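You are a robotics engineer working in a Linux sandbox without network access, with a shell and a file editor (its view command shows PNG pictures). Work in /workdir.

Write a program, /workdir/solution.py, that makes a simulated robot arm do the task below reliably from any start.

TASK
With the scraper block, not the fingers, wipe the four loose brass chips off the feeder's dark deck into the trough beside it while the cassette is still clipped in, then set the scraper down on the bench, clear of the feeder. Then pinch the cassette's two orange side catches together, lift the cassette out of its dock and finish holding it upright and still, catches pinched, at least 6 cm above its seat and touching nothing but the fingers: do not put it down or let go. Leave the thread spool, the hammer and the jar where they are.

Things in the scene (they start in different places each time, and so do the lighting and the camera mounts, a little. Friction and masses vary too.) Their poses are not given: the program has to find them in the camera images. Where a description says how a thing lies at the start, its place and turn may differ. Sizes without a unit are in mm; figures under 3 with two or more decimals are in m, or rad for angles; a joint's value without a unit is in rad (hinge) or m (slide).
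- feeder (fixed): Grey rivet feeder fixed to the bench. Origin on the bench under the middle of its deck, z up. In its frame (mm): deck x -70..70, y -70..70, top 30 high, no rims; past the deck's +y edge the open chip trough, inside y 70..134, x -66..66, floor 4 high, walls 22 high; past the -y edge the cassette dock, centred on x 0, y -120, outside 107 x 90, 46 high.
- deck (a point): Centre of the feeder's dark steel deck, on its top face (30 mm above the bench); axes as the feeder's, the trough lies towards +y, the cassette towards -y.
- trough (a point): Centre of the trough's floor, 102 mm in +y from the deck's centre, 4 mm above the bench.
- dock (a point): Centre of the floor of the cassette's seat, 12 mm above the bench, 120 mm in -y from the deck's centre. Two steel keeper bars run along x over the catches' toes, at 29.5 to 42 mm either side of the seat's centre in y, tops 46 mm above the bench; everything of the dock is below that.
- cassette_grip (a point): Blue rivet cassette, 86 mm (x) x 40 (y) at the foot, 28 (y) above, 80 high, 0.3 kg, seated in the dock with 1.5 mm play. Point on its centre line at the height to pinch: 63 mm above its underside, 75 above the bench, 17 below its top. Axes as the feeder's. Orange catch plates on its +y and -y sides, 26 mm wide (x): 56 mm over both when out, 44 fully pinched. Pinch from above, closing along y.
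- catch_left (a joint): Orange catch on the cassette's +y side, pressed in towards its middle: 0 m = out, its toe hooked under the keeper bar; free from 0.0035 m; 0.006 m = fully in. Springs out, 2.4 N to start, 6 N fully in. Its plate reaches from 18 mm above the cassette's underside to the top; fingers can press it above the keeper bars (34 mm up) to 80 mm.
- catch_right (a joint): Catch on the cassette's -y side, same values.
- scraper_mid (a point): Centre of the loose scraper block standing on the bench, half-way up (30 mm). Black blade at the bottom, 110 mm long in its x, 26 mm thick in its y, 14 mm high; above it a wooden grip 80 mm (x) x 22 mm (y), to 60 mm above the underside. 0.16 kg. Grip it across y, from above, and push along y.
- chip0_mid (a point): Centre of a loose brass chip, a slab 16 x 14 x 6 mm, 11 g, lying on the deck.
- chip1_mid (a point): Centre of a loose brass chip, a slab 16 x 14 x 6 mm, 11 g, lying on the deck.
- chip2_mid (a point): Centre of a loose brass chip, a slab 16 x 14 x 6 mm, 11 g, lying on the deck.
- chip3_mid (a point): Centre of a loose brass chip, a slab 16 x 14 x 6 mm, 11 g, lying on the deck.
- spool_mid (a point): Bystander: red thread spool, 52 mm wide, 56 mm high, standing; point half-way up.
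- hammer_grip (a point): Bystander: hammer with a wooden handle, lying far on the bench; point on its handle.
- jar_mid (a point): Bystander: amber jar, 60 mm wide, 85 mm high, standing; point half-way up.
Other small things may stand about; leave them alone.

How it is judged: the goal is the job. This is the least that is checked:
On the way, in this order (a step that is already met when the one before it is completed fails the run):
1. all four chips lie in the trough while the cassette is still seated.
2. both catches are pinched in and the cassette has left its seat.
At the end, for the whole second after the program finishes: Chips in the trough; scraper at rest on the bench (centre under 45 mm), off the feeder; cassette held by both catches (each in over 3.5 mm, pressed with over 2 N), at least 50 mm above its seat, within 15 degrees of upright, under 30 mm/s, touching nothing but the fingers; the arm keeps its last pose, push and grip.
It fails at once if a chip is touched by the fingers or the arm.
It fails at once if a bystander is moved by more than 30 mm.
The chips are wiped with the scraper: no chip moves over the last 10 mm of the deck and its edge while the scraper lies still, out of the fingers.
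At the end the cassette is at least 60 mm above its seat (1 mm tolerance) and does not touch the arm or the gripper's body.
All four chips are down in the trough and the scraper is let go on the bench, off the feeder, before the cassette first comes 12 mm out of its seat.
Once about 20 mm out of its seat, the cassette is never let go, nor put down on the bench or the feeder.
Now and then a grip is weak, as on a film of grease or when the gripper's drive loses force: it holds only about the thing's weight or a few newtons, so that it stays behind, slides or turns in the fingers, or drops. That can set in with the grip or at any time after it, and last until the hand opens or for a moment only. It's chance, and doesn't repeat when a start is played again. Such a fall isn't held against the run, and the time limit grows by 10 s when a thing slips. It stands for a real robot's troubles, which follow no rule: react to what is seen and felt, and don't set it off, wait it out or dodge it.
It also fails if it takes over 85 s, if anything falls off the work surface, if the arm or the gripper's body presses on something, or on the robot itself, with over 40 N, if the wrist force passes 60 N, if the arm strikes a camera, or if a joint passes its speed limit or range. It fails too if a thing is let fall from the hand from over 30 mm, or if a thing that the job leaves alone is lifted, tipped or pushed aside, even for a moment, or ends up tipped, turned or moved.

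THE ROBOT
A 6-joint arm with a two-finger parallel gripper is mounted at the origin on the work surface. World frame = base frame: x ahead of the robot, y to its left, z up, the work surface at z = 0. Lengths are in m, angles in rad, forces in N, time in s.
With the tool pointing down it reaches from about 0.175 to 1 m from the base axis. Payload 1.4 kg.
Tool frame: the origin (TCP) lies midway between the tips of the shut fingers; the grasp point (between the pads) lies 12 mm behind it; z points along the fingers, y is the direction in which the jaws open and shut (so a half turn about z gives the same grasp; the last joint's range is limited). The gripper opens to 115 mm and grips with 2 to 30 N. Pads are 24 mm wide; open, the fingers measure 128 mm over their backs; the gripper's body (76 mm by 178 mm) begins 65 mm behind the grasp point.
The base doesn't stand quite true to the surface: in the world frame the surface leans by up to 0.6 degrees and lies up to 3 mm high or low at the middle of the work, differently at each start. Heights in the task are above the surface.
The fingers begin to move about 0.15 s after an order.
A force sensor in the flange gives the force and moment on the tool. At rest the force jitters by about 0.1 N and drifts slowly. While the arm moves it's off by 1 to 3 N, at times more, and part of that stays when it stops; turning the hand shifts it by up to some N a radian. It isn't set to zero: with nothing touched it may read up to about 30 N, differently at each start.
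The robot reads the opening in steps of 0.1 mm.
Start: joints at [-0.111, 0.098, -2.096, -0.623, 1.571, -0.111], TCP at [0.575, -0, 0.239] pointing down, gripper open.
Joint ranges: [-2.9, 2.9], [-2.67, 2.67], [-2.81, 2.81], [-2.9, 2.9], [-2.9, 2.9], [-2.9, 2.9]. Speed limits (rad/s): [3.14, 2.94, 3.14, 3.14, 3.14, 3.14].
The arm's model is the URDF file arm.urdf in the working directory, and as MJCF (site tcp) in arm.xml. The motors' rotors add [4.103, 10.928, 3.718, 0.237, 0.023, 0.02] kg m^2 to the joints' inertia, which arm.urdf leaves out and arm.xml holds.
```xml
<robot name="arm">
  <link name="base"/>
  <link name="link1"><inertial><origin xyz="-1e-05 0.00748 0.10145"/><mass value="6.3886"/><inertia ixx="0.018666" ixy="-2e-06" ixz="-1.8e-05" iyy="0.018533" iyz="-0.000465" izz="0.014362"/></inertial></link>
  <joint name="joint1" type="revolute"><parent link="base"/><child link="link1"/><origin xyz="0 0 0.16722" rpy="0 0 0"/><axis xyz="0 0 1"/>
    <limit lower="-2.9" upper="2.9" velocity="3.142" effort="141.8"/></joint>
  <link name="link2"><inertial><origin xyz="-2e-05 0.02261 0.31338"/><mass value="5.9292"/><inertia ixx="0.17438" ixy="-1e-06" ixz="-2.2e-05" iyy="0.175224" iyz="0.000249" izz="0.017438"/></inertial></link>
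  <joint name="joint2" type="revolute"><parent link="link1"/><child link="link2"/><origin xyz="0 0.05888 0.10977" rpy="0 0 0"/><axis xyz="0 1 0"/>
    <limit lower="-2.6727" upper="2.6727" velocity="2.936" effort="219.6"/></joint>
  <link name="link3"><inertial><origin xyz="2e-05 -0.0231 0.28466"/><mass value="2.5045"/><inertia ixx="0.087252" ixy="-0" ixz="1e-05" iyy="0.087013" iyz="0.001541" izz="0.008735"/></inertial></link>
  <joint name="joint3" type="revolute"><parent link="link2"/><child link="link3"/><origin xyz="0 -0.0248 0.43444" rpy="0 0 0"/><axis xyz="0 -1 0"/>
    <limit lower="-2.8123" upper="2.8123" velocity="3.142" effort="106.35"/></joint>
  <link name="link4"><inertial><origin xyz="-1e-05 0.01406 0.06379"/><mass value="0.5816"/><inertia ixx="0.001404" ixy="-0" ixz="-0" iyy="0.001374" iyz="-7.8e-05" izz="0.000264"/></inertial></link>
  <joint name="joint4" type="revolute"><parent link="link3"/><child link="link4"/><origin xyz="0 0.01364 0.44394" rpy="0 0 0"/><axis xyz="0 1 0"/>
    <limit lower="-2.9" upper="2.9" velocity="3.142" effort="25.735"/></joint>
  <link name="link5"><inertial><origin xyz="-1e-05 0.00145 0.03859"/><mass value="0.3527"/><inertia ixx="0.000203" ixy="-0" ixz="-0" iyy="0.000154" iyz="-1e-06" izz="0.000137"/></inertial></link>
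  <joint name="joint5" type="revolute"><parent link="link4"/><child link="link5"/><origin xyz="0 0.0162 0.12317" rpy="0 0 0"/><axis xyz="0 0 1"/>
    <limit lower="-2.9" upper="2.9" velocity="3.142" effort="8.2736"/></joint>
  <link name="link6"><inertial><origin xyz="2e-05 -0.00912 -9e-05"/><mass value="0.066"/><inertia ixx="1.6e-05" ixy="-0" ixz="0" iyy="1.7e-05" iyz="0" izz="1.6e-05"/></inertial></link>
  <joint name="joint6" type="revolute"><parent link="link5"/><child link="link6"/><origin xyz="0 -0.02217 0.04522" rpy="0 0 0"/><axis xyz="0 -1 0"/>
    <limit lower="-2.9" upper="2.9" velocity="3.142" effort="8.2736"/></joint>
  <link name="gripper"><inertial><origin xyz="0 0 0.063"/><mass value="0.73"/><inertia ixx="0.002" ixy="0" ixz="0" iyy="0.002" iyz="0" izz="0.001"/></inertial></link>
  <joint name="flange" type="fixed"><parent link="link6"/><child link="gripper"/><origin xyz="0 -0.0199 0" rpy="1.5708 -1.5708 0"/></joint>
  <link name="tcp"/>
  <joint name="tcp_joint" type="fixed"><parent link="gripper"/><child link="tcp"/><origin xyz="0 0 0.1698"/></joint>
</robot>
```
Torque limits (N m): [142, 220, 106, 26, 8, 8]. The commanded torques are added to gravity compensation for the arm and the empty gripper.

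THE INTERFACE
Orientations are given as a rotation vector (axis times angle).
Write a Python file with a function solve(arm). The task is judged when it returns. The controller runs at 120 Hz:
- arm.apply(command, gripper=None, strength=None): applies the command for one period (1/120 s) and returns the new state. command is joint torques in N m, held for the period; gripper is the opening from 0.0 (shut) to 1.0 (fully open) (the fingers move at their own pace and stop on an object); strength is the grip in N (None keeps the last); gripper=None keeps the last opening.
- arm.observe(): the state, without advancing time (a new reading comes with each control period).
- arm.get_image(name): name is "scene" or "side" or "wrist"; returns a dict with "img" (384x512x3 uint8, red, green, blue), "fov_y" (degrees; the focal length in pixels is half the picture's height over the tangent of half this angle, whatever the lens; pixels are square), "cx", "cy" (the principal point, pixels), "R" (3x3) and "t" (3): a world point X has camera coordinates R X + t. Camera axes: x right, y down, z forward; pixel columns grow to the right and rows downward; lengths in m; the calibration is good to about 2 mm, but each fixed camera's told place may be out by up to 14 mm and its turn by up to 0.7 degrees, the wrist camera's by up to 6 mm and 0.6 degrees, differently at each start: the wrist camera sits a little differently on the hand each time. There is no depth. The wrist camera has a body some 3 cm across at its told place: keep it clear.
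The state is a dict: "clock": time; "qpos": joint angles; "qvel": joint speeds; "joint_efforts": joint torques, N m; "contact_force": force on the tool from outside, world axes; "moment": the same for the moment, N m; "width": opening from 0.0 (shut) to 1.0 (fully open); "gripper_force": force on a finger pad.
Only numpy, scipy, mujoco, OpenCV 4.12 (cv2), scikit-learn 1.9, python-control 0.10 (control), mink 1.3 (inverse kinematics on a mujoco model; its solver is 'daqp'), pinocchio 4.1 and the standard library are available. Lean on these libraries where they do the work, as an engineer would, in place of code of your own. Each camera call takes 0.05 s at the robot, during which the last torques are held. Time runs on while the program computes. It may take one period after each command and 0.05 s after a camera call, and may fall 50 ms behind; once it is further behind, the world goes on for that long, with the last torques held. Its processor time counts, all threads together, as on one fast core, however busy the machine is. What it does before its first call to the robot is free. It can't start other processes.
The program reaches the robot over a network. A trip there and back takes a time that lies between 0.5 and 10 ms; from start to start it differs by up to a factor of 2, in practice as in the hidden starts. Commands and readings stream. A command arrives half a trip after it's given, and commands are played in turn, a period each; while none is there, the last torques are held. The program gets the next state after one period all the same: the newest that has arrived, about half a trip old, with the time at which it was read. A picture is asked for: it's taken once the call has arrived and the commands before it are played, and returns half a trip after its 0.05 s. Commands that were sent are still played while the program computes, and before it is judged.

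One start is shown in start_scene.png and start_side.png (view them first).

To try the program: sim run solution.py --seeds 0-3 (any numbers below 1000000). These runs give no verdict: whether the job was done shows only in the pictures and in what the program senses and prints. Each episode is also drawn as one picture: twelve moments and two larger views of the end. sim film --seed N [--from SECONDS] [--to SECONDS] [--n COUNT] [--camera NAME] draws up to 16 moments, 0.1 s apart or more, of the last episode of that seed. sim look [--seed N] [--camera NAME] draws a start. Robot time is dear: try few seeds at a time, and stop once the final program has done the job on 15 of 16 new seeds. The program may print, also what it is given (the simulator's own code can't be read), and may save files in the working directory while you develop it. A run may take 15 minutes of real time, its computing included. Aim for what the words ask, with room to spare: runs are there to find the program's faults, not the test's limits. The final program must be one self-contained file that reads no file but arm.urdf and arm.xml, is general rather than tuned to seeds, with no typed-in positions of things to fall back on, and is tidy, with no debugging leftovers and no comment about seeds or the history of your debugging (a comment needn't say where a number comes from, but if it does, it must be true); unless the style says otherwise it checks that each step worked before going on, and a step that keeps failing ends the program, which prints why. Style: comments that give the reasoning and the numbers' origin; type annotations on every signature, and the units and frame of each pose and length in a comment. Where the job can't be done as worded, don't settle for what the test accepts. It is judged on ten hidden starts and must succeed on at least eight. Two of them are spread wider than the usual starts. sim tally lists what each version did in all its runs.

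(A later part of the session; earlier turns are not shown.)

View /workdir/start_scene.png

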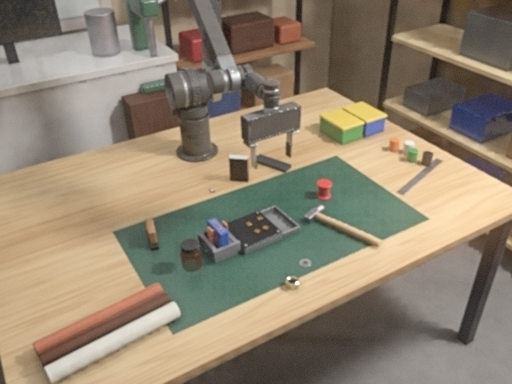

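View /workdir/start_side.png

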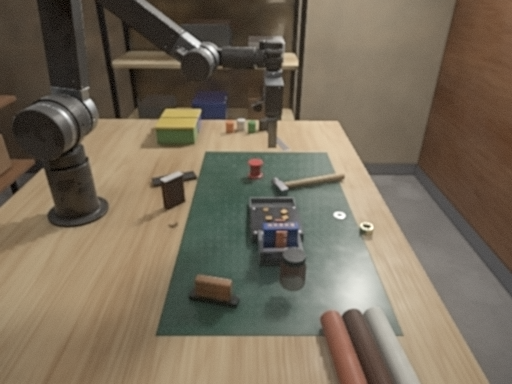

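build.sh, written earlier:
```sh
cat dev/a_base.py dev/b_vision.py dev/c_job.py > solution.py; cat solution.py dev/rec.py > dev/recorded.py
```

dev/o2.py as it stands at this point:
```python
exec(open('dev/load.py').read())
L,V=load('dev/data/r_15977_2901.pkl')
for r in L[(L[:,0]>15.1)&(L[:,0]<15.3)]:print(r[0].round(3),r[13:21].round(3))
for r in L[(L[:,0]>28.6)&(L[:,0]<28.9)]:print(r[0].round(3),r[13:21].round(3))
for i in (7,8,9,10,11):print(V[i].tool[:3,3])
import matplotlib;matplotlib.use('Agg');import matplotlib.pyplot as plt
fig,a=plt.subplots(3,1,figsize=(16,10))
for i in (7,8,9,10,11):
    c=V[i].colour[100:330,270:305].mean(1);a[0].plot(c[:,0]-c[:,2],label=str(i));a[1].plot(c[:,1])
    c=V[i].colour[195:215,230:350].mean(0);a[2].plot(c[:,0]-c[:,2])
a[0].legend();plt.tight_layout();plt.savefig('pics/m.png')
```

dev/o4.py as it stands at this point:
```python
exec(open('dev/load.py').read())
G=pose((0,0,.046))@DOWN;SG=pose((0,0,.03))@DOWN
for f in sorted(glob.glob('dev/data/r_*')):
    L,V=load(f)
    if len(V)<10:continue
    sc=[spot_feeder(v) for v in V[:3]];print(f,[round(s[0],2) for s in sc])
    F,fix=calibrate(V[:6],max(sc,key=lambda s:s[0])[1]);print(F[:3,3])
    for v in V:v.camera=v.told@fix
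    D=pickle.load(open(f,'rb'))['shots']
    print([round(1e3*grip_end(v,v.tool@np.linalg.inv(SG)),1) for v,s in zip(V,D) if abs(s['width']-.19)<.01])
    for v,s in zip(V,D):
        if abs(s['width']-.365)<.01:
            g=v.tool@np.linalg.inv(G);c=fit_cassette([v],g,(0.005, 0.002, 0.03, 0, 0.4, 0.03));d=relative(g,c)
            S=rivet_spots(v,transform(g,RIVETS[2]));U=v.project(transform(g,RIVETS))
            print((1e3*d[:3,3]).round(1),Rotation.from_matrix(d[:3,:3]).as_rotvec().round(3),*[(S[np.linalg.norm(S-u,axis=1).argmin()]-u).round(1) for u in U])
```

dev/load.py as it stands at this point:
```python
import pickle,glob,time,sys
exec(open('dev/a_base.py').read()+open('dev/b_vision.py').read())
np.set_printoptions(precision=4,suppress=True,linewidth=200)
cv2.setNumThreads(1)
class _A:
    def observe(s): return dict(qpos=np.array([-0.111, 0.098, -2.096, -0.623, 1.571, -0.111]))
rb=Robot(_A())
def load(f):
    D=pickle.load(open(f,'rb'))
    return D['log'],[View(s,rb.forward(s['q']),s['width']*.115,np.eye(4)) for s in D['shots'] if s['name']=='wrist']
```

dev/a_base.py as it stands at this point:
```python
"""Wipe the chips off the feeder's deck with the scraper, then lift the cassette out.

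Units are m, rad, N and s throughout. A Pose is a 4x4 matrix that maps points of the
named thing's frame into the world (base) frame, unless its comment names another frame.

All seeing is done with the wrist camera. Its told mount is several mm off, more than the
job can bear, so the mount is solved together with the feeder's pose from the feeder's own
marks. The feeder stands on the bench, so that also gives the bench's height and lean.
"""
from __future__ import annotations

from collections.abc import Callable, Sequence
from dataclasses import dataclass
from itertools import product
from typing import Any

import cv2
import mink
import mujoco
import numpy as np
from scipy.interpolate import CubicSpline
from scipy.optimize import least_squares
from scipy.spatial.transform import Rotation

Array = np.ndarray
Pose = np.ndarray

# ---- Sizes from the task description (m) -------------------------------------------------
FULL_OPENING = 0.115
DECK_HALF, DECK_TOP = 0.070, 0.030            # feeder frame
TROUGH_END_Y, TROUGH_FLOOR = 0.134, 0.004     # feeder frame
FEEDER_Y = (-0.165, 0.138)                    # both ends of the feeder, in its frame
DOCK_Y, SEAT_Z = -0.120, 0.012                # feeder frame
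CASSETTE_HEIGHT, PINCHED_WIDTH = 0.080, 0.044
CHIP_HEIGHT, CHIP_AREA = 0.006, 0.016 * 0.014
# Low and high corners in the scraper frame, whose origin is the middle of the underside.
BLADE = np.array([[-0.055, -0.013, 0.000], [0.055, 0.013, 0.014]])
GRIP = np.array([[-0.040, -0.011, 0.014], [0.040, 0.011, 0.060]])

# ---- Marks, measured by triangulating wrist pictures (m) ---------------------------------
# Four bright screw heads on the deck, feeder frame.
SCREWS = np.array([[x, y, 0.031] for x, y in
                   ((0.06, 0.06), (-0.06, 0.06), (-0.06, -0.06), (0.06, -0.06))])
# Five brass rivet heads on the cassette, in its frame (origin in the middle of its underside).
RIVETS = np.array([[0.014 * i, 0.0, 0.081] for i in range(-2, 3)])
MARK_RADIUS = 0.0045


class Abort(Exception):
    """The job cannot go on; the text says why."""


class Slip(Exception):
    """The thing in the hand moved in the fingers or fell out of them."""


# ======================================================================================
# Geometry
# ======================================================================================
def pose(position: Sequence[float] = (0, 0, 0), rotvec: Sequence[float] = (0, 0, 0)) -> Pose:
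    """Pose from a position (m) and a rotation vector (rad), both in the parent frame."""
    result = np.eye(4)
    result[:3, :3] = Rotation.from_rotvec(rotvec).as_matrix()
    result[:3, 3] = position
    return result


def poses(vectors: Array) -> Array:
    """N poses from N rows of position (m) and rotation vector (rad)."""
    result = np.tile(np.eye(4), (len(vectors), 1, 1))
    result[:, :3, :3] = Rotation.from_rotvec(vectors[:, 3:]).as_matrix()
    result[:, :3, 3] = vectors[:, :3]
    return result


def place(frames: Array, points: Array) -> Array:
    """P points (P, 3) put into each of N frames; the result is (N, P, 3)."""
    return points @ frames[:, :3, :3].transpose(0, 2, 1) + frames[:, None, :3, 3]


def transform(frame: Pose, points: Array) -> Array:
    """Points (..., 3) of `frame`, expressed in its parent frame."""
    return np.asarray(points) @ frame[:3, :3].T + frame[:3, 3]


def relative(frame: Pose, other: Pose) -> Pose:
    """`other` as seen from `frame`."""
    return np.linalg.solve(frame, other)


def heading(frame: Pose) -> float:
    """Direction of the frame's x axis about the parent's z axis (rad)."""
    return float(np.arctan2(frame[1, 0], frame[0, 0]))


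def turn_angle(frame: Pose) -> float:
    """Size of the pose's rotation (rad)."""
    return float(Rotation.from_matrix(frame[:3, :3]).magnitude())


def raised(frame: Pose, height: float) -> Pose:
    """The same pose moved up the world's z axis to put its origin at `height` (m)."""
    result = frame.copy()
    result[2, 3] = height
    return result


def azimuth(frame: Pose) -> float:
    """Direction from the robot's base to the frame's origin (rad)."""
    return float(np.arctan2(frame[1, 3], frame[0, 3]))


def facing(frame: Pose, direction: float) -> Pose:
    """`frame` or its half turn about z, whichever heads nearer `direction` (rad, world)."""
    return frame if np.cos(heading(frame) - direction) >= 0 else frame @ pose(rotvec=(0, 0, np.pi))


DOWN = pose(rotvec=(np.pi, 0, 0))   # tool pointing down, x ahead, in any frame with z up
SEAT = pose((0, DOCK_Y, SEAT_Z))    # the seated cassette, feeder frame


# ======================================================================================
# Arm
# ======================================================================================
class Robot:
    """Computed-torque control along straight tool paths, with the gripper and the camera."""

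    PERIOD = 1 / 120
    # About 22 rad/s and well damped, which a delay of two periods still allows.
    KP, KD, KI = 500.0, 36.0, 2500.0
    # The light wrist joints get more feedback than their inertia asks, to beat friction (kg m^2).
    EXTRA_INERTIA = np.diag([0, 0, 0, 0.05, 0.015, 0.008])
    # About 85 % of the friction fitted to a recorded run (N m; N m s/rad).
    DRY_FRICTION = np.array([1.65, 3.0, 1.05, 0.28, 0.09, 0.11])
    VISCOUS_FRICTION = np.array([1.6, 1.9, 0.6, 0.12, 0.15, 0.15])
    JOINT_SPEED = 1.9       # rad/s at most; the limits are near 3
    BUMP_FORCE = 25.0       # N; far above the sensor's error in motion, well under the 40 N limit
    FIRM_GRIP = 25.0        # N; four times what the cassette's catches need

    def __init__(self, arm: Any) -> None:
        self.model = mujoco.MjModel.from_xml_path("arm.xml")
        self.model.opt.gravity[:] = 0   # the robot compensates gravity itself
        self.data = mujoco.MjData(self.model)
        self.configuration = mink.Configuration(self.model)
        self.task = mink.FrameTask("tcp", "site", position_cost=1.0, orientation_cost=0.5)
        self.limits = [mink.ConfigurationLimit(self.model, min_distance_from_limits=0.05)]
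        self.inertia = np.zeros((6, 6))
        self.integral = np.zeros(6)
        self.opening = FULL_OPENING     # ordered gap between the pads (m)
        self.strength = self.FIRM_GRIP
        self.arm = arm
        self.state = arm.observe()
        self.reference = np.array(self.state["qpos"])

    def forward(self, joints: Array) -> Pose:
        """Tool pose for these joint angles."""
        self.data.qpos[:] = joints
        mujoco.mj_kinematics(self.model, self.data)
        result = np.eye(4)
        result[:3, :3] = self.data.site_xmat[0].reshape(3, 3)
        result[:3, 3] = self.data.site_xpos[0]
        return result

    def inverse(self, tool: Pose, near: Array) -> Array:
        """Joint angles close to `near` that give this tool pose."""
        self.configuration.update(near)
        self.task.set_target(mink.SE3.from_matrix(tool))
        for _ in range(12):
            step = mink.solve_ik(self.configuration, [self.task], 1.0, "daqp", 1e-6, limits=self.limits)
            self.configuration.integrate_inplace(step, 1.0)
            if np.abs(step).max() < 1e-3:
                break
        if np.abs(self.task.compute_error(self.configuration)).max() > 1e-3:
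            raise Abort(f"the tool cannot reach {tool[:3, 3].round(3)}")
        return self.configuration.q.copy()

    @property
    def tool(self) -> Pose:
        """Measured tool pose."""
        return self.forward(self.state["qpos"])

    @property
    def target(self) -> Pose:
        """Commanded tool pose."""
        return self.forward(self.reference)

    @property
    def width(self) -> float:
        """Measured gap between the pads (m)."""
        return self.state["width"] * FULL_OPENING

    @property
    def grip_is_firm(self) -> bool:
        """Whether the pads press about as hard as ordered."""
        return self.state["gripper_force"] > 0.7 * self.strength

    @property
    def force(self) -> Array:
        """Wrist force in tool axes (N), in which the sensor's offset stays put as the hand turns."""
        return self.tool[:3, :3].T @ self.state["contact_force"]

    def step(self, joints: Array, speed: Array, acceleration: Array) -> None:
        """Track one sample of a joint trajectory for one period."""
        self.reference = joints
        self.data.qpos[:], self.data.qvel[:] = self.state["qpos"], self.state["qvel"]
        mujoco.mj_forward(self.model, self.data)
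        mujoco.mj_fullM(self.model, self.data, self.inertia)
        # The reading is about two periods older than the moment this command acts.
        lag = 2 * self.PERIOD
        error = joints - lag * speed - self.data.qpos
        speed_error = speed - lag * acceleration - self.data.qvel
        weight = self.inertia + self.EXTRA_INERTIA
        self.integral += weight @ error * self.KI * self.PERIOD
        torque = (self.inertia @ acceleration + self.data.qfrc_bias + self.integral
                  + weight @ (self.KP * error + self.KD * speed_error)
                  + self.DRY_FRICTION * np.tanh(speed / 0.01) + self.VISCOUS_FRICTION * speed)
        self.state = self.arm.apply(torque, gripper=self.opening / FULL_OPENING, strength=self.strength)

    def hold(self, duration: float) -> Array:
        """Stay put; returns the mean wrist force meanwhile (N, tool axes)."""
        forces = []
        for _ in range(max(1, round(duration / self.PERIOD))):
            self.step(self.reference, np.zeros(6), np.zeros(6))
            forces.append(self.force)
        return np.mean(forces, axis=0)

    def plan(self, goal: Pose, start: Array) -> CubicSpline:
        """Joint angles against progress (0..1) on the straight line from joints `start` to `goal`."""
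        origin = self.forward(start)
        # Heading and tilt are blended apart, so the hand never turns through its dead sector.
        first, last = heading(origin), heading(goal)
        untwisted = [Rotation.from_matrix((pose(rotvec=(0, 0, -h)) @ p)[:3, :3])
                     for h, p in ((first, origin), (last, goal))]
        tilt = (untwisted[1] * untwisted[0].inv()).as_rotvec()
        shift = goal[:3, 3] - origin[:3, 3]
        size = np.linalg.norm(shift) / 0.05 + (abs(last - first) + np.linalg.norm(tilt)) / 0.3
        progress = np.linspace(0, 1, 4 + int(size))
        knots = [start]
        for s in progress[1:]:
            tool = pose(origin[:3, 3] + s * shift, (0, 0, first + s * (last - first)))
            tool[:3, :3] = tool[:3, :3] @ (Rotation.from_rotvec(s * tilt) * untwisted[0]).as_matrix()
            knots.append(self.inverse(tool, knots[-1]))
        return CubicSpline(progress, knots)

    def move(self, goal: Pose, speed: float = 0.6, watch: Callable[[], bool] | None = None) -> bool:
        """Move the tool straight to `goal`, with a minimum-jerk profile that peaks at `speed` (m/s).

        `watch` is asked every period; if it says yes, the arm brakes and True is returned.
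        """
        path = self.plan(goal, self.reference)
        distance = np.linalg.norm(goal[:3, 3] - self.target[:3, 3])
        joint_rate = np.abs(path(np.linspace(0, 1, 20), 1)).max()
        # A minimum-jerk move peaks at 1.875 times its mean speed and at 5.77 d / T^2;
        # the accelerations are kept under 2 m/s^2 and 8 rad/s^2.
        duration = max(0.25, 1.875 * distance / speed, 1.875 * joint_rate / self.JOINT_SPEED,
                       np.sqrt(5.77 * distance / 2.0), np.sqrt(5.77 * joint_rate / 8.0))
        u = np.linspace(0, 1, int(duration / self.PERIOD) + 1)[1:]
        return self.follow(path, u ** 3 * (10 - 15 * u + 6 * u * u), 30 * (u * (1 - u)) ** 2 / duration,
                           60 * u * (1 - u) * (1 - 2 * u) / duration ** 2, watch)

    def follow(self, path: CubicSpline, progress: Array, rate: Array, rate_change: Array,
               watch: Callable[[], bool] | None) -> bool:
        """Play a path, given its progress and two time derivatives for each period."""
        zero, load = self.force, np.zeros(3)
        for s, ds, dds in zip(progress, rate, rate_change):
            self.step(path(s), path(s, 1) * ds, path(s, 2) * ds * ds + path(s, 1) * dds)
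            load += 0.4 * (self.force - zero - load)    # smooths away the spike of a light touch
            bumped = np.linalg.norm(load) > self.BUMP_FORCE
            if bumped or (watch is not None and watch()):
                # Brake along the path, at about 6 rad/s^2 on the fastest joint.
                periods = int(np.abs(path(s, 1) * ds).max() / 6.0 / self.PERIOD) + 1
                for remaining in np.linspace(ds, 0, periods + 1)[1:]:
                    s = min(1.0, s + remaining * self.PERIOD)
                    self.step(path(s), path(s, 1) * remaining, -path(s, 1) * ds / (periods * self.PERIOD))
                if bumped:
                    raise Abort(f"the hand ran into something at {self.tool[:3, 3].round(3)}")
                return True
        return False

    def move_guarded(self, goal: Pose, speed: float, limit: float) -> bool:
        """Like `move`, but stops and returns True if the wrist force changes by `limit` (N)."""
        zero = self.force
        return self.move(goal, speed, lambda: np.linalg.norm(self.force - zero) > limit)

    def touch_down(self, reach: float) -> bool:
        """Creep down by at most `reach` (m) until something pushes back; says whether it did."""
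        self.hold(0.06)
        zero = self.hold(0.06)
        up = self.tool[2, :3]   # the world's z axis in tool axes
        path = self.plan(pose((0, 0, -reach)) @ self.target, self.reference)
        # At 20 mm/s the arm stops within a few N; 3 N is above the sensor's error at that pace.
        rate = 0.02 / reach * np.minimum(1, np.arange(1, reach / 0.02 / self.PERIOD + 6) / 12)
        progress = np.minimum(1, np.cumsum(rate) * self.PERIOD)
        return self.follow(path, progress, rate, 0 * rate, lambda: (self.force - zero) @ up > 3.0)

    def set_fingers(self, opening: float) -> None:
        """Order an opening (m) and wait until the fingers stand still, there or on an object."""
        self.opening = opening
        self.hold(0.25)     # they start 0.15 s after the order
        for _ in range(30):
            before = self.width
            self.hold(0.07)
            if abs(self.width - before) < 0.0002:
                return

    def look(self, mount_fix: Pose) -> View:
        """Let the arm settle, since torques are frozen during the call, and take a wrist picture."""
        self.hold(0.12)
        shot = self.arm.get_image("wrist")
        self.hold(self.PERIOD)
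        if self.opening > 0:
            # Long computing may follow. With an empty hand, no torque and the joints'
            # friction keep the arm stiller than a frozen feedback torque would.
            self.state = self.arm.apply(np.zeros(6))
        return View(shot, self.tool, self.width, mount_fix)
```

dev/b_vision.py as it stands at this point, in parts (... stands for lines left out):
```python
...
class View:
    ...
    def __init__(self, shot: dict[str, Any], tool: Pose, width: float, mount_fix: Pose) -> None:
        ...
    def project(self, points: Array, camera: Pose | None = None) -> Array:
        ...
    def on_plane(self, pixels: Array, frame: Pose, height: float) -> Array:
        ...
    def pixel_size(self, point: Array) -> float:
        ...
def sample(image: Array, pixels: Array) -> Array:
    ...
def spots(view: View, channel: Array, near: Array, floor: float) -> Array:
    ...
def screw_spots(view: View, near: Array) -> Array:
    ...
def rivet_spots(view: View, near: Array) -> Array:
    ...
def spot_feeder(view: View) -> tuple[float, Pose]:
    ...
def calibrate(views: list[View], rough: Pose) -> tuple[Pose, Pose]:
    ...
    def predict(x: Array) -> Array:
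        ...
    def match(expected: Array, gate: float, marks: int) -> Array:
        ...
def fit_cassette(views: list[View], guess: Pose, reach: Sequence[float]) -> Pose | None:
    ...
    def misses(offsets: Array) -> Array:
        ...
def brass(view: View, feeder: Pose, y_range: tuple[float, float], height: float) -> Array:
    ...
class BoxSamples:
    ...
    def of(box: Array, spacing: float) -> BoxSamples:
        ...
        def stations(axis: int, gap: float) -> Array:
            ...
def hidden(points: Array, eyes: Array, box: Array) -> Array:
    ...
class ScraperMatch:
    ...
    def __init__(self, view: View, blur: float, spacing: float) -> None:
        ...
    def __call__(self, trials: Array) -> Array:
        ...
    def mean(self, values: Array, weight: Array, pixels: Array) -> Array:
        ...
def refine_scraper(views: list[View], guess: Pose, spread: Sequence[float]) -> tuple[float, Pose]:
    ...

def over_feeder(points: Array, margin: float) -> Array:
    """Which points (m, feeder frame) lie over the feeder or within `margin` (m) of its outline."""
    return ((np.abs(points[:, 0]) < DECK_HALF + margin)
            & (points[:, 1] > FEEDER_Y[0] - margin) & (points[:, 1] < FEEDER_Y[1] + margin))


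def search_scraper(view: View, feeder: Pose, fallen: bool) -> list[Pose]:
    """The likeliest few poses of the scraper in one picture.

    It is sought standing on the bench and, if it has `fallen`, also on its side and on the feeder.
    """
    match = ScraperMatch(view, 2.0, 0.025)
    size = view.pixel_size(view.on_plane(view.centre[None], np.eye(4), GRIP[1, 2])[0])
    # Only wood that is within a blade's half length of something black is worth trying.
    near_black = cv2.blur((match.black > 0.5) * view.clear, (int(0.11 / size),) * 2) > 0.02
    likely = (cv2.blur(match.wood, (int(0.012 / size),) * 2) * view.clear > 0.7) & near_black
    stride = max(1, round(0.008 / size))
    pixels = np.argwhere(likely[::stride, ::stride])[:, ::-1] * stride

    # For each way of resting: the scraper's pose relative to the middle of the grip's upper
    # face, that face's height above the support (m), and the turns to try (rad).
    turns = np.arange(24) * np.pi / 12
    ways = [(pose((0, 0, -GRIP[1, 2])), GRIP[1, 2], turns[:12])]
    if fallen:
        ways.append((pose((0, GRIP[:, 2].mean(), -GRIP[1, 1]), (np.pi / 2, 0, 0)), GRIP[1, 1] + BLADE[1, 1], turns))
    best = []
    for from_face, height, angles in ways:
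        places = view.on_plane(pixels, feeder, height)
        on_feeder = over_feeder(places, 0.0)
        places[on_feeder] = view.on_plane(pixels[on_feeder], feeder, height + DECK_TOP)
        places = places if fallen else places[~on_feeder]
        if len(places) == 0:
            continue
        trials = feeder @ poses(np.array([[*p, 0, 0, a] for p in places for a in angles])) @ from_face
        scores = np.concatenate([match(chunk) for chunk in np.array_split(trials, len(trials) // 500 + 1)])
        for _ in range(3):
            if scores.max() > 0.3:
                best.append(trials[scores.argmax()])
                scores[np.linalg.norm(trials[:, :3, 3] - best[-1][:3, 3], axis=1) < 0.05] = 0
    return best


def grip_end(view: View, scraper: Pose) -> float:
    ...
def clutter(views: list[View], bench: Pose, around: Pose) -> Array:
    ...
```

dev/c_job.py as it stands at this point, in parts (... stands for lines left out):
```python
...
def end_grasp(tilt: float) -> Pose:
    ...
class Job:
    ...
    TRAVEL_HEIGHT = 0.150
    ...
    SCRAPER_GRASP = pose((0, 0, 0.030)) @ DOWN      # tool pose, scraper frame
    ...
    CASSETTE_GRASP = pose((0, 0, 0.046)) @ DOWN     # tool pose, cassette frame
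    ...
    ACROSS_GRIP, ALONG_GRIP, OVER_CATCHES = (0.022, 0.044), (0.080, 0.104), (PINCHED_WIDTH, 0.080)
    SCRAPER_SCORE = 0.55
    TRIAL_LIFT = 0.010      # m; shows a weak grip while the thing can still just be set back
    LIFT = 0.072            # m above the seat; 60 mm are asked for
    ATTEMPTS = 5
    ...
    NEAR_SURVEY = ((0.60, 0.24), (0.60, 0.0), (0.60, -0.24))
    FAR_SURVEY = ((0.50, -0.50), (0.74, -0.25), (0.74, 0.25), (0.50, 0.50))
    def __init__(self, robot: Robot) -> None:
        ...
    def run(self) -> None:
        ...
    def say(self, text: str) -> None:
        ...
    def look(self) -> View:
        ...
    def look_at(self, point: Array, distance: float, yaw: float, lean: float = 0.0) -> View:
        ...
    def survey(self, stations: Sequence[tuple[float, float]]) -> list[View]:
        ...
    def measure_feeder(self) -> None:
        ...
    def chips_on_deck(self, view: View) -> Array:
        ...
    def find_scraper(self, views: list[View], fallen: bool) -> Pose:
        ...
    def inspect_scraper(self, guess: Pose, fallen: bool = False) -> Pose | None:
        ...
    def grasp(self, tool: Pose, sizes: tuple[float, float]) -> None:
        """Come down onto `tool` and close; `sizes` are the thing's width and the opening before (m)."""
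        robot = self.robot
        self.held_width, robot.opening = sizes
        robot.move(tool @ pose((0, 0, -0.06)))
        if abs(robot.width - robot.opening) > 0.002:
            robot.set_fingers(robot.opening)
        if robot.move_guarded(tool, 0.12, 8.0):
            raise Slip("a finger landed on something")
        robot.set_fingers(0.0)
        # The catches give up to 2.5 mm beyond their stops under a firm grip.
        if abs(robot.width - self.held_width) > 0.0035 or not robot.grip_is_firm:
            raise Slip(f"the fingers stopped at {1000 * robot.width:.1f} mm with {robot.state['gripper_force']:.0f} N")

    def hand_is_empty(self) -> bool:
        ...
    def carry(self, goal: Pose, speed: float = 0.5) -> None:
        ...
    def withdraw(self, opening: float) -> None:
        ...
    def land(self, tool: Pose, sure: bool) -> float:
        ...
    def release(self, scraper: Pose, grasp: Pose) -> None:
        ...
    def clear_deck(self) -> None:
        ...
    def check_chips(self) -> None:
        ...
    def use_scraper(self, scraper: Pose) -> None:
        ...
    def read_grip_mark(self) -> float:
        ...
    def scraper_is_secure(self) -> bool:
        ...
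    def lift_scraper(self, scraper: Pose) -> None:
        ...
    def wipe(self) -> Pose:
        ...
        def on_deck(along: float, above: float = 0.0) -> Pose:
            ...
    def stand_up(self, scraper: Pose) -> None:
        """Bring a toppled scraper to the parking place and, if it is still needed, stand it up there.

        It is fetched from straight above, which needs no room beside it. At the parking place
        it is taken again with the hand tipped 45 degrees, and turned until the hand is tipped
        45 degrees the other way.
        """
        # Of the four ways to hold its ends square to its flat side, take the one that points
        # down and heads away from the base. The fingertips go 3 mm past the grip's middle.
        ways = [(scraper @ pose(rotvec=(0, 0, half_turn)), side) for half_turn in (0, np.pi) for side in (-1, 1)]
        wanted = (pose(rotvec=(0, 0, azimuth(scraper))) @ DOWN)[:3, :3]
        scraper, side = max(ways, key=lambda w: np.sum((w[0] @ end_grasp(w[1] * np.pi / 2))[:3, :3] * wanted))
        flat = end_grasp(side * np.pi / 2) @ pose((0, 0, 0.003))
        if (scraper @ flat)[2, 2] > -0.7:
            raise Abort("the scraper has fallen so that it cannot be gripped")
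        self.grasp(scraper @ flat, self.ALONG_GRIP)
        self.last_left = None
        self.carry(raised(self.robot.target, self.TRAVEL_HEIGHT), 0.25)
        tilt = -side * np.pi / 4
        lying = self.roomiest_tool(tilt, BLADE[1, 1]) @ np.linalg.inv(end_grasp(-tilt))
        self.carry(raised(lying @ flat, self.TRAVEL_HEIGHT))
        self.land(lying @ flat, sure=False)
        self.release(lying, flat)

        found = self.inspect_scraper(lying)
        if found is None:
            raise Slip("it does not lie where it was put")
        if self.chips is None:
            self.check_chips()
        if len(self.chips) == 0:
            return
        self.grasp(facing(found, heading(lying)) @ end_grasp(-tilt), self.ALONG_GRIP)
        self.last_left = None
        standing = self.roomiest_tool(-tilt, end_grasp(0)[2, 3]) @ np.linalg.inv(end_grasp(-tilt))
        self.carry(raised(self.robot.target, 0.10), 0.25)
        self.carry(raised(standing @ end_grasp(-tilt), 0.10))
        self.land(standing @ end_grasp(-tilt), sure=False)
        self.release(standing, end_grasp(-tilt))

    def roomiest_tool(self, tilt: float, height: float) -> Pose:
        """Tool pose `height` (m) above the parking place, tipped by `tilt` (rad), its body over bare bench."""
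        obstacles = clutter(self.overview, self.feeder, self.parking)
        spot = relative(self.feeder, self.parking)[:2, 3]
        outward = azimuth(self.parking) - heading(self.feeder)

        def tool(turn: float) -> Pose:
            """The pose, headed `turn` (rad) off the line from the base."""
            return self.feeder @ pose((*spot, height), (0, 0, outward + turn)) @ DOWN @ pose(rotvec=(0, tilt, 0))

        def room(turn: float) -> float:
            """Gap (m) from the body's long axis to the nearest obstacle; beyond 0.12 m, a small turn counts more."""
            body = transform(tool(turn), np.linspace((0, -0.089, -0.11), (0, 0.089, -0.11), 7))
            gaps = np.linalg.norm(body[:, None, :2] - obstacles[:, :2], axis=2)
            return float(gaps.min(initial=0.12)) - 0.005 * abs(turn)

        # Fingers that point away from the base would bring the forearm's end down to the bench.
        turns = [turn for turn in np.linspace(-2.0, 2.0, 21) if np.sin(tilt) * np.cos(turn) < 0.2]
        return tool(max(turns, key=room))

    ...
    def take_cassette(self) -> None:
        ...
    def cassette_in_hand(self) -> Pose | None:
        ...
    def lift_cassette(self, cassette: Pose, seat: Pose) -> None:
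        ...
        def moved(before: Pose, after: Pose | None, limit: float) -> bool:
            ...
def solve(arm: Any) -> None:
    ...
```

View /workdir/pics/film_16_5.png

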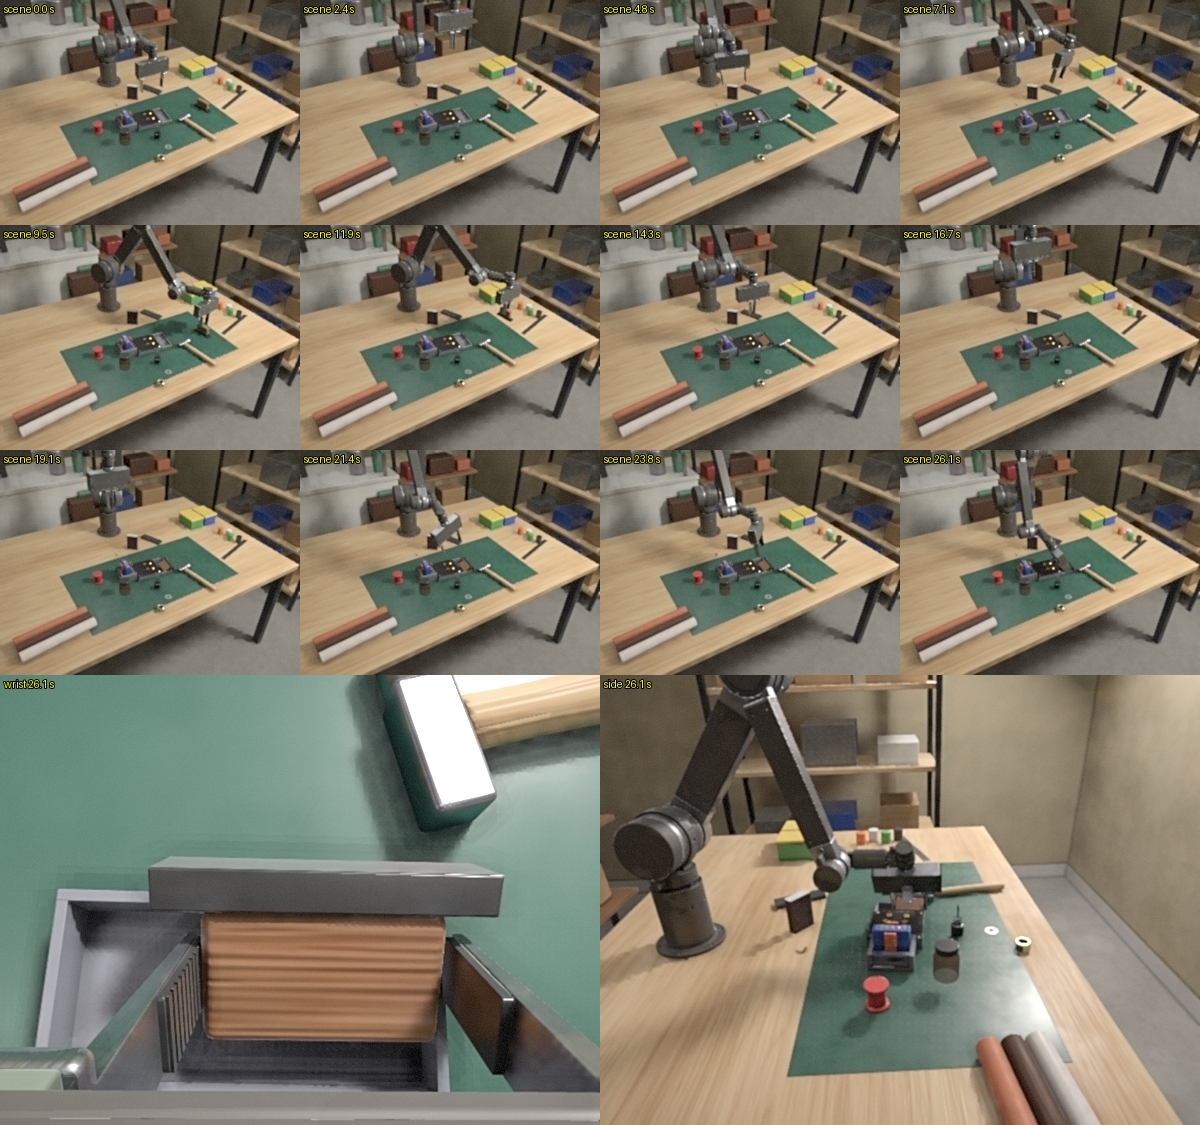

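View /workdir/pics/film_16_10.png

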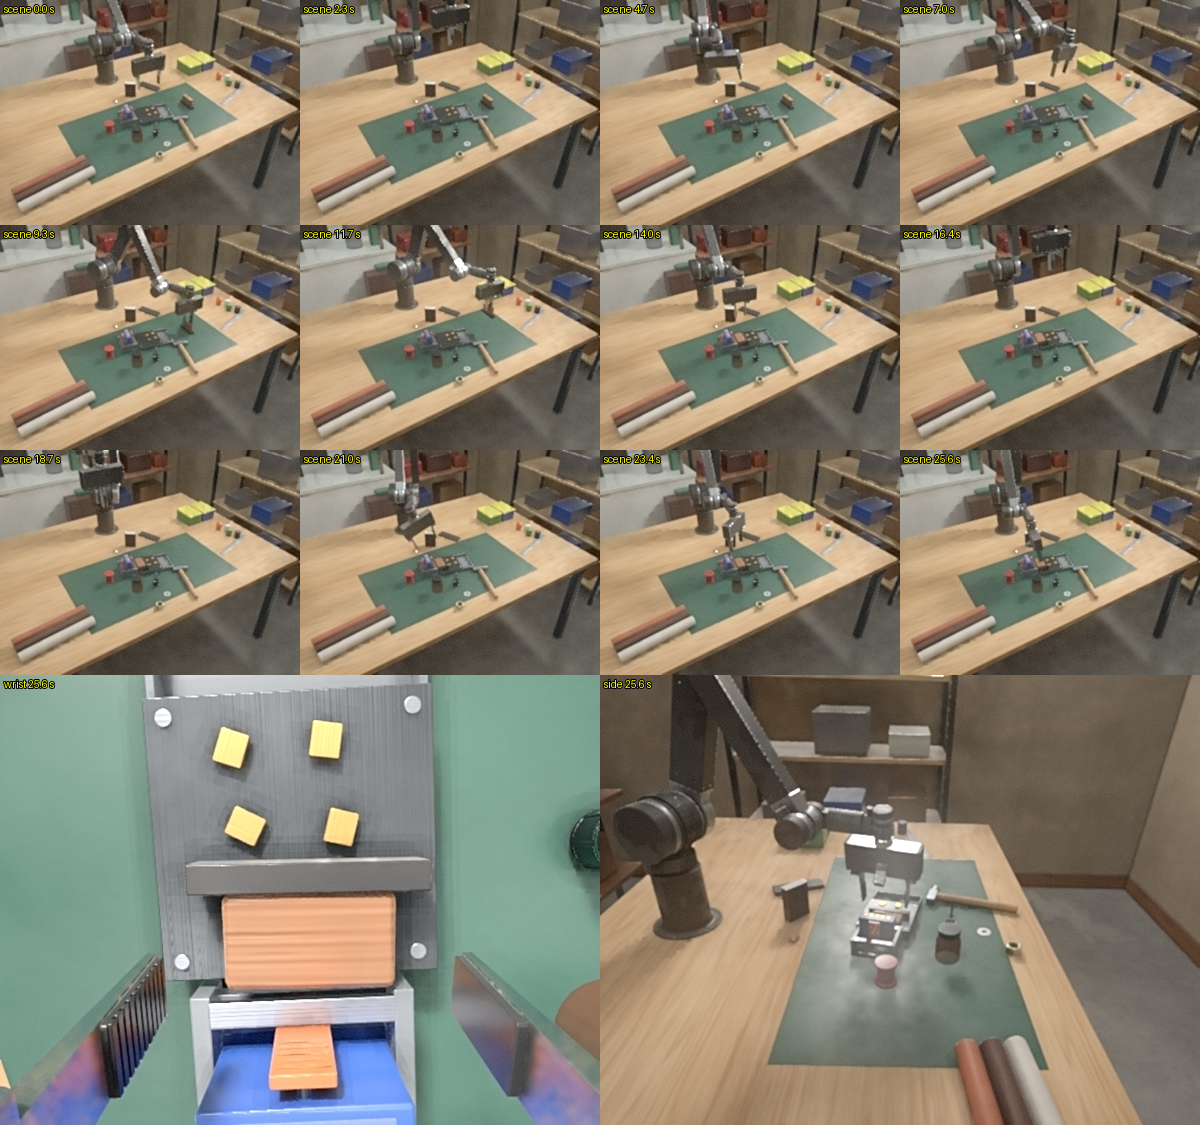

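```bash
cd /workdir; cat > dev/o7.py <<'E'
exec(open('dev/load.py').read())
for f in sorted(glob.glob('dev/data/r_*')):
    L=pickle.load(open(f,'rb'))['log'];L=L[::4]
    R=np.array([rb.forward(r[1:7])[:3,:3] for r in L]);F=L[:,13:16]
    A=np.concatenate([np.tile(np.eye(3),(len(L),1,1)),R],2).reshape(-1,6);x=np.linalg.lstsq(A,F.ravel(),rcond=None)[0]
    print(f,'world',x[:3].round(1),'tool',x[3:].round(1),'range world',np.percentile(np.linalg.norm(F-F[0],axis=1),99.5).round(1),'resid',np.percentile(np.linalg.norm((A@x).reshape(-1,3)-F,axis=1),[50,99]).round(1))
L=pickle.load(open('dev/data/r_16538_5430.pkl','rb'))['log'];print(L[(L[:,0]>23.38)&(L[:,0]<23.55),20])
E
python dev/o7.py
```

```text
dev/data/r_15945_2902.pkl world [-10.3   1.3  -5.7] tool [-3.   2.4 -1.5] range world 4.8 resid [0.9 2.6]
dev/data/r_15977_2901.pkl world [-8.1 11.7  2.6] tool [ 1.9 -3.9  1.3] range world 6.3 resid [1.1 4.8]
Traceback (most recent call last):
  File "/workdir/dev/o7.py", line 5, in <module>
    A=np.concatenate([np.tile(np.eye(3),(len(L),1,1)),R],2).reshape(-1,6);x=np.linalg.lstsq(A,F.ravel(),rcond=None)[0]
                                                                            ~~~~~~~~~~~~~~~^^^^^^^^^^^^^^^^^^^^^^^^
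numpy._core._exceptions._UFuncInputCastingError: Cannot cast ufunc 'lstsq' input 1 from dtype('O') to dtype('float64') with casting rule 'same_kind'
```

```bash
cd /workdir; sed -i "s/\['log'\]/['log'].astype(float)/g" dev/o7.py; python dev/o7.py; python - <<'E'
def rep(s,a,b):
    assert s.count(a)==1,(s.count(a),a); return s.replace(a,b)
a=open('dev/a_base.py').read()
a=rep(a,'''        """Wrist force in tool axes (N), in which the sensor's offset stays put as the hand turns."""
        return self.tool[:3, :3].T @ self.state["contact_force"]''','''        """Wrist force (N, world axes). It has a large offset, so only changes mean anything."""
        return np.asarray(self.state["contact_force"])''')
a=rep(a,"(N, tool axes)","(N, world axes)")
a=rep(a,"        up = self.tool[2, :3]   # the world's z axis in tool axes\n","")
a=rep(a,"(self.force - zero) @ up > 3.0","self.force[2] - zero[2] > 3.0")
a=rep(a,'''what the cassette's catches need
''','''what the cassette's catches need
    GENTLE_GRIP = 9.0       # N; enough for the catches, harmless if a finger is blocked
''')
a=rep(a,"SEAT = pose(",'''# The parts of the feeder that a fingertip must stay above: x from, x to, y from, y to, top
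# (m, feeder frame). The deck and the trough's floor include chips that may lie on them.
FEEDER_PARTS = np.array([[-0.070, 0.070, -0.070, 0.070, 0.036],     # deck
                         [-0.054, 0.054, -0.165, -0.075, 0.046],    # dock
                         [-0.066, 0.066, 0.070, 0.134, 0.010],      # trough floor
                         [-0.070, -0.066, 0.070, 0.138, 0.022],     # trough walls
                         [0.066, 0.070, 0.070, 0.138, 0.022],
                         [-0.070, 0.070, 0.134, 0.138, 0.022]])
SEAT = pose(''')
# keep the table with the other sizes
i=a.index("# The parts of the feeder");j=a.index("SEAT = pose(");t=a[i:j];a=a[:i]+a[j:]
a=rep(a,"# Low and high corners",t+"# Low and high corners")
open('dev/a_base.py','w').write(a)
b=open('dev/b_vision.py').read()
b=rep(b,"def search_scraper(",'''def headroom(points: Array) -> float:
    """Least height (m) of these points (feeder frame) over the bench and the feeder's parts within 2 mm."""
    x, y = points[:, :1], points[:, 1:2]
    x_from, x_to, y_from, y_to, top = FEEDER_PARTS.T
    over = (x > x_from - 0.002) & (x < x_to + 0.002) & (y > y_from - 0.002) & (y < y_to + 0.002)
    return float((points[:, 2] - (over * top).max(axis=1)).min())


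def search_scraper(''')
open('dev/b_vision.py','w').write(b)
c=open('dev/c_job.py').read()
c=rep(c,'''        robot.set_fingers(0.0)
        # The catches give up to 2.5 mm beyond their stops under a firm grip.
        if abs(robot.width - self.held_width) > 0.0035 or not robot.grip_is_firm:
            raise Slip(f"the fingers stopped at {1000 * robot.width:.1f} mm with {robot.state['gripper_force']:.0f} N")
''','''        # A blocked finger puts twice the grip on the wrist, so squeeze only once the width is right.
        robot.strength = robot.GENTLE_GRIP
        robot.set_fingers(0.0)
        if abs(robot.width - self.held_width) > 0.003:
            raise Slip(f"the fingers stopped at {1000 * robot.width:.1f} mm")
        robot.strength = robot.FIRM_GRIP
        robot.hold(0.25)
        if not robot.grip_is_firm:
            raise Slip(f"the grip is only {robot.state['gripper_force']:.0f} N")
''')
c=rep(c,'''        # down and heads away from the base. The fingertips go 3 mm past the grip's middle.
''','''        # down and heads away from the base.
''')
c=rep(c,'''        flat = end_grasp(side * np.pi / 2) @ pose((0, 0, 0.003))
        if (scraper @ flat)[2, 2] > -0.7:
            raise Abort("the scraper has fallen so that it cannot be gripped")
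''','''        flat = self.free_grasp(scraper, end_grasp(side * np.pi / 2))
''')
c=rep(c,"    def roomiest_tool(",'''    def free_grasp(self, scraper: Pose, grasp: Pose) -> Pose:
        """The end grasp (scraper frame) nearest `grasp` whose fingertips close clear of the feeder and chips."""
        sweep = np.array(list(product((-0.012, 0, 0.012), np.arange(0.040, 0.060, 0.003), (0,))))
        sweep = np.vstack([sweep, sweep * (1, -1, 1)])      # where the fingertips pass, tool frame
        # Deepest first: from 3 mm past the middle of the 22 mm grip to 6 mm short of it.
        for depth, aside in product((0.003, 0, -0.003, -0.006), (0, -0.006, 0.006, 0.012)):
            trial = pose((0, 0, aside)) @ grasp @ pose((0, 0, depth))
            tool = relative(self.feeder, scraper @ trial)
            if tool[2, 2] < -0.7 and headroom(transform(tool, sweep)) > 0.002:
                return trial
        raise Abort("the scraper has fallen so that it cannot be gripped")

    def roomiest_tool(''')
open('dev/c_job.py','w').write(c)
E
sh dev/build.sh; (cat dev/recorded.py dev/fault.py; echo "PLAN={'scraper':(20,24,2.85)}") > dev/faulty.py; sim run dev/faulty.py --seeds 5,10,2 | grep -v "DBG shift\|DBG held"
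```

```text
dev/data/r_15945_2902.pkl world [-10.3   1.3  -5.7] tool [-3.   2.4 -1.5] range world 4.8 resid [0.9 2.6]
dev/data/r_15977_2901.pkl world [-8.1 11.7  2.6] tool [ 1.9 -3.9  1.3] range world 6.3 resid [1.1 4.8]
dev/data/r_16499_5429.pkl world [ -7.6  -3.7 -14.3] tool [ 1.4  0.4 -4.7] range world 4.8 resid [1.3 3.6]
dev/data/r_16503_5428.pkl world [3.5 5.1 4.6] tool [-3.7  4.2 -4.4] range world 5.9 resid [1.4 3.8]
dev/data/r_16518_5432.pkl world [ -9.    7.6 -11.1] tool [-0.3  1.9 -3.7] range world 4.2 resid [1.2 3.3]
dev/data/r_16538_5430.pkl world [-10.6   1.   -8.3] tool [-3.   2.1 -3.6] range world 4.9 resid [1.1 4.3]
dev/data/r_16865_13349.pkl world [-1.1 -7.2 -9.3] tool [ 3.   3.8 -3.8] range world 9.7 resid [1.2 3.8]
dev/data/r_16871_13348.pkl world [ 4.6 -1.  -0.6] tool [ 1.  -1.  -0.2] range world 4.5 resid [1.2 3.5]
dev/data/r_17040_19363.pkl world [ 5.8 19.7 12.3] tool [-2.  -0.5  0.7] range world 3.8 resid [1.1 3.5]
dev/data/r_17135_19362.pkl world [  1.  -12.2  -1.6] tool [ 2.2 -1.2 -2. ] range world 6.0 resid [1.3 3.9]
[24.9853 24.9864 24.985  24.9968 19.1372 15.8765 13.9286 12.7099 11.9192 11.3974 11.0433 10.8028 10.639  24.9877 25.0001 24.9998 25.0001 25.0001 25.0001 25.0004]
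seed 5: ran (73.32 s, 3.18 s of it while the program computed)
  peaks (forces smoothed over 0.04 s; joint_speed as a share of its limit): {'wrist_N': 6.92, 'joint_speed': 0.61}
  printed:
    feeder: 49 marks agree; camera mount corrected by [-2.4  4.7 -1.1] mm
      6.0 s  feeder at [ 0.5382 -0.0104 -0.0013] m, yaw -0.128 rad, with 1283 mm^2 of brass on its deck
      6.0 s  DBG candidates [(0.65, [0.6, 0.369, 0.002]), (0.64, [0.598, 0.369, 0.002]), (0.52, [0.737, 0.206, 0.0]), (0.52, [0.722, -0.474, -0.005]), (0.47, [0.741, -0.537, -0.006]), (0.47, [0.734, 0.198, 0.0])]
      8.0 s  scraper at [0.6004 0.3672 0.0019] m, yaw 0.18 rad, match 0.72 DBG [0.   0.01 1.  ]
    INJECT scraper 12.66
     13.3 s  trouble with the scraper: it fell out of the fingers
     17.4 s  DBG candidates [(0.7, [0.623, 0.172, 0.013]), (0.68, [0.622, 0.184, 0.013]), (0.6, [0.649, 0.115, 0.013]), (0.57, [0.637, 0.139, -0.0]), (0.54, [0.52, -0.108, 0.028]), (0.54, [0.609, 0.105, 0.013])]
     22.2 s  DBG flat 0.38 free 0.68 [[0.933, 0.061, 0.354, 0.623], [0.36, -0.181, -0.915, 0.178], [0.008, 0.982, -0.191, 0.041]]
     22.2 s  scraper at [0.6229 0.1783 0.0405] m, yaw 0.37 rad, match 0.68 DBG [ 0.01  0.98 -0.19]
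     33.5 s  scraper at [0.5916 0.3996 0.0151] m, yaw 0.31 rad, match 0.67 DBG [ 0.    1.   -0.01]
     34.7 s  brass on the deck: 1220 mm^2, in the trough: 0 mm^2
     50.5 s  scraper at [0.6018 0.3681 0.0018] m, yaw 0.39 rad, match 0.76 DBG [0.   0.01 1.  ]
     57.4 s  DBG early -0.3 chips [-0.037 -0.002] [0.032 0.05 ]
     65.7 s  scraper at [0.6011 0.3675 0.0019] m, yaw 0.19 rad, match 0.76 DBG [0.   0.01 1.  ]
     66.9 s  brass on the deck: 0 mm^2, in the trough: 782 mm^2
     67.9 s  cassette [-0.1 -0.3  0. ] mm off its seat
     71.9 s  done: cassette pinched and held 72 mm above its seat
    dev/data/r_17321_25462.pkl
seed 10: ran (73.28 s, 3.23 s of it while the program computed)
  peaks (forces smoothed over 0.04 s; joint_speed as a share of its limit): {'wrist_N': 6.69, 'joint_speed': 0.6}
  printed:
    feeder: 51 marks agree; camera mount corrected by [ 2.7 -1.9 -4.2] mm
      6.0 s  feeder at [0.5319 0.0169 0.0023] m, yaw -0.211 rad, with 1220 mm^2 of brass on its deck
      6.0 s  DBG candidates [(0.63, [0.553, 0.293, 0.003]), (0.61, [0.557, 0.291, 0.003]), (0.48, [0.284, 0.032, 0.004]), (0.47, [0.711, 0.143, 0.001]), (0.47, [0.706, -0.442, -0.001]), (0.44, [0.75, 0.129, 0.001])]
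      7.7 s  scraper at [0.5571 0.2914 0.0033] m, yaw 0.00 rad, match 0.72 DBG [-0.01  0.    1.  ]
    INJECT scraper 12.44
     13.1 s  trouble with the scraper: it fell out of the fingers
     17.7 s  DBG candidates [(0.72, [0.561, -0.001, 0.045]), (0.71, [0.561, -0.001, 0.045]), (0.68, [0.561, -0.0, 0.045]), (0.64, [0.546, -0.074, 0.045]), (0.63, [0.56, -0.002, 0.045]), (0.58, [0.557, -0.026, 0.032])]
     22.2 s  DBG flat 0.63 free 0.68 [[0.981, -0.008, -0.196, 0.561], [-0.194, -0.164, -0.967, -0.001], [-0.025, 0.986, -0.163, 0.046]]
     22.2 s  scraper at [ 0.561  -0.0009  0.046 ] m, yaw -0.20 rad, match 0.68 DBG [-0.02  0.99 -0.16]
     36.0 s  scraper at [0.5595 0.2578 0.0161] m, yaw 0.06 rad, match 0.68 DBG [-0.01 -1.    0.  ]
     37.1 s  brass on the deck: 1116 mm^2, in the trough: 0 mm^2
     51.5 s  scraper at [0.5577 0.291  0.0033] m, yaw -0.49 rad, match 0.71 DBG [-0.01  0.    1.  ]
     58.0 s  DBG early 0.1 chips [-0.034 -0.005] [0.033 0.055]
     65.8 s  scraper at [0.5577 0.2917 0.0033] m, yaw 0.01 rad, match 0.72 DBG [-0.01  0.    1.  ]
     66.8 s  brass on the deck: 0 mm^2, in the trough: 927 mm^2
     67.8 s  cassette [-0.3  0.1  0. ] mm off its seat
     71.8 s  done: cassette pinched and held 71 mm above its seat
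    dev/data/r_17319_25464.pkl
seed 2: ran (77.98 s, 4.33 s of it while the program computed)
  peaks (forces smoothed over 0.04 s; joint_speed as a share of its limit): {'wrist_N': 7.11, 'joint_speed': 0.61}
  printed:
    feeder: 47 marks agree; camera mount corrected by [-1.  -3.5 -2.2] mm
      5.9 s  feeder at [ 0.5037 -0.0609 -0.0006] m, yaw -0.245 rad, with 1284 mm^2 of brass on its deck
      5.9 s  DBG candidates [(0.63, [0.356, -0.329, -0.002]), (0.46, [0.744, 0.192, 0.001]), (0.45, [0.73, -0.471, -0.003]), (0.44, [0.604, 0.194, 0.001]), (0.41, [0.743, 0.183, 0.001]), (0.41, [0.624, 0.188, 0.001])]
      7.9 s  scraper at [ 0.3546 -0.3285 -0.0024] m, yaw -0.11 rad, match 0.70 DBG [0.   0.01 1.  ]
    INJECT scraper 12.6
     15.7 s  trouble with the scraper: nothing touched where the scraper should have
     20.6 s  DBG candidates [(0.68, [0.582, -0.063, 0.042]), (0.64, [0.581, -0.065, 0.042]), (0.64, [0.582, -0.064, 0.042]), (0.62, [0.547, 0.001, 0.043]), (0.61, [0.542, -0.0, 0.043]), (0.59, [0.494, -0.153, 0.029])]
     25.6 s  DBG flat 0.59 free 0.63 [[0.861, -0.039, -0.507, 0.582], [0.497, -0.148, 0.855, -0.065], [-0.108, -0.988, -0.108, 0.044]]
     25.6 s  scraper at [ 0.582  -0.0649  0.0425] m, yaw 0.53 rad, match 0.59 DBG [ 0. -1.  0.]
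     39.3 s  scraper at [ 0.3654 -0.2962  0.0108] m, yaw -0.28 rad, match 0.61 DBG [-0.    1.   -0.01]
     40.8 s  brass on the deck: 863 mm^2, in the trough: 255 mm^2
     55.1 s  scraper at [ 0.3534 -0.3284 -0.0024] m, yaw 0.43 rad, match 0.67 DBG [0.   0.01 1.  ]
     61.7 s  DBG early 0.2 chips [-0.033 -0.006] [0.032 0.053]
     69.9 s  scraper at [ 0.355  -0.3288 -0.0024] m, yaw -0.11 rad, match 0.70 DBG [0.   0.01 1.  ]
     71.5 s  brass on the deck: 0 mm^2, in the trough: 853 mm^2
     72.4 s  cassette [ 0.1 -0.4 -0. ] mm off its seat
     76.5 s  done: cassette pinched and held 72 mm above its seat
    dev/data/r_17330_25463.pkl
seed 2 drawn, picture: /workdir/pics/film_19_2.png
seed 5 drawn, picture: /workdir/pics/film_19_5.png
seed 10 drawn, picture: /workdir/pics/film_19_10.png
3 run
```

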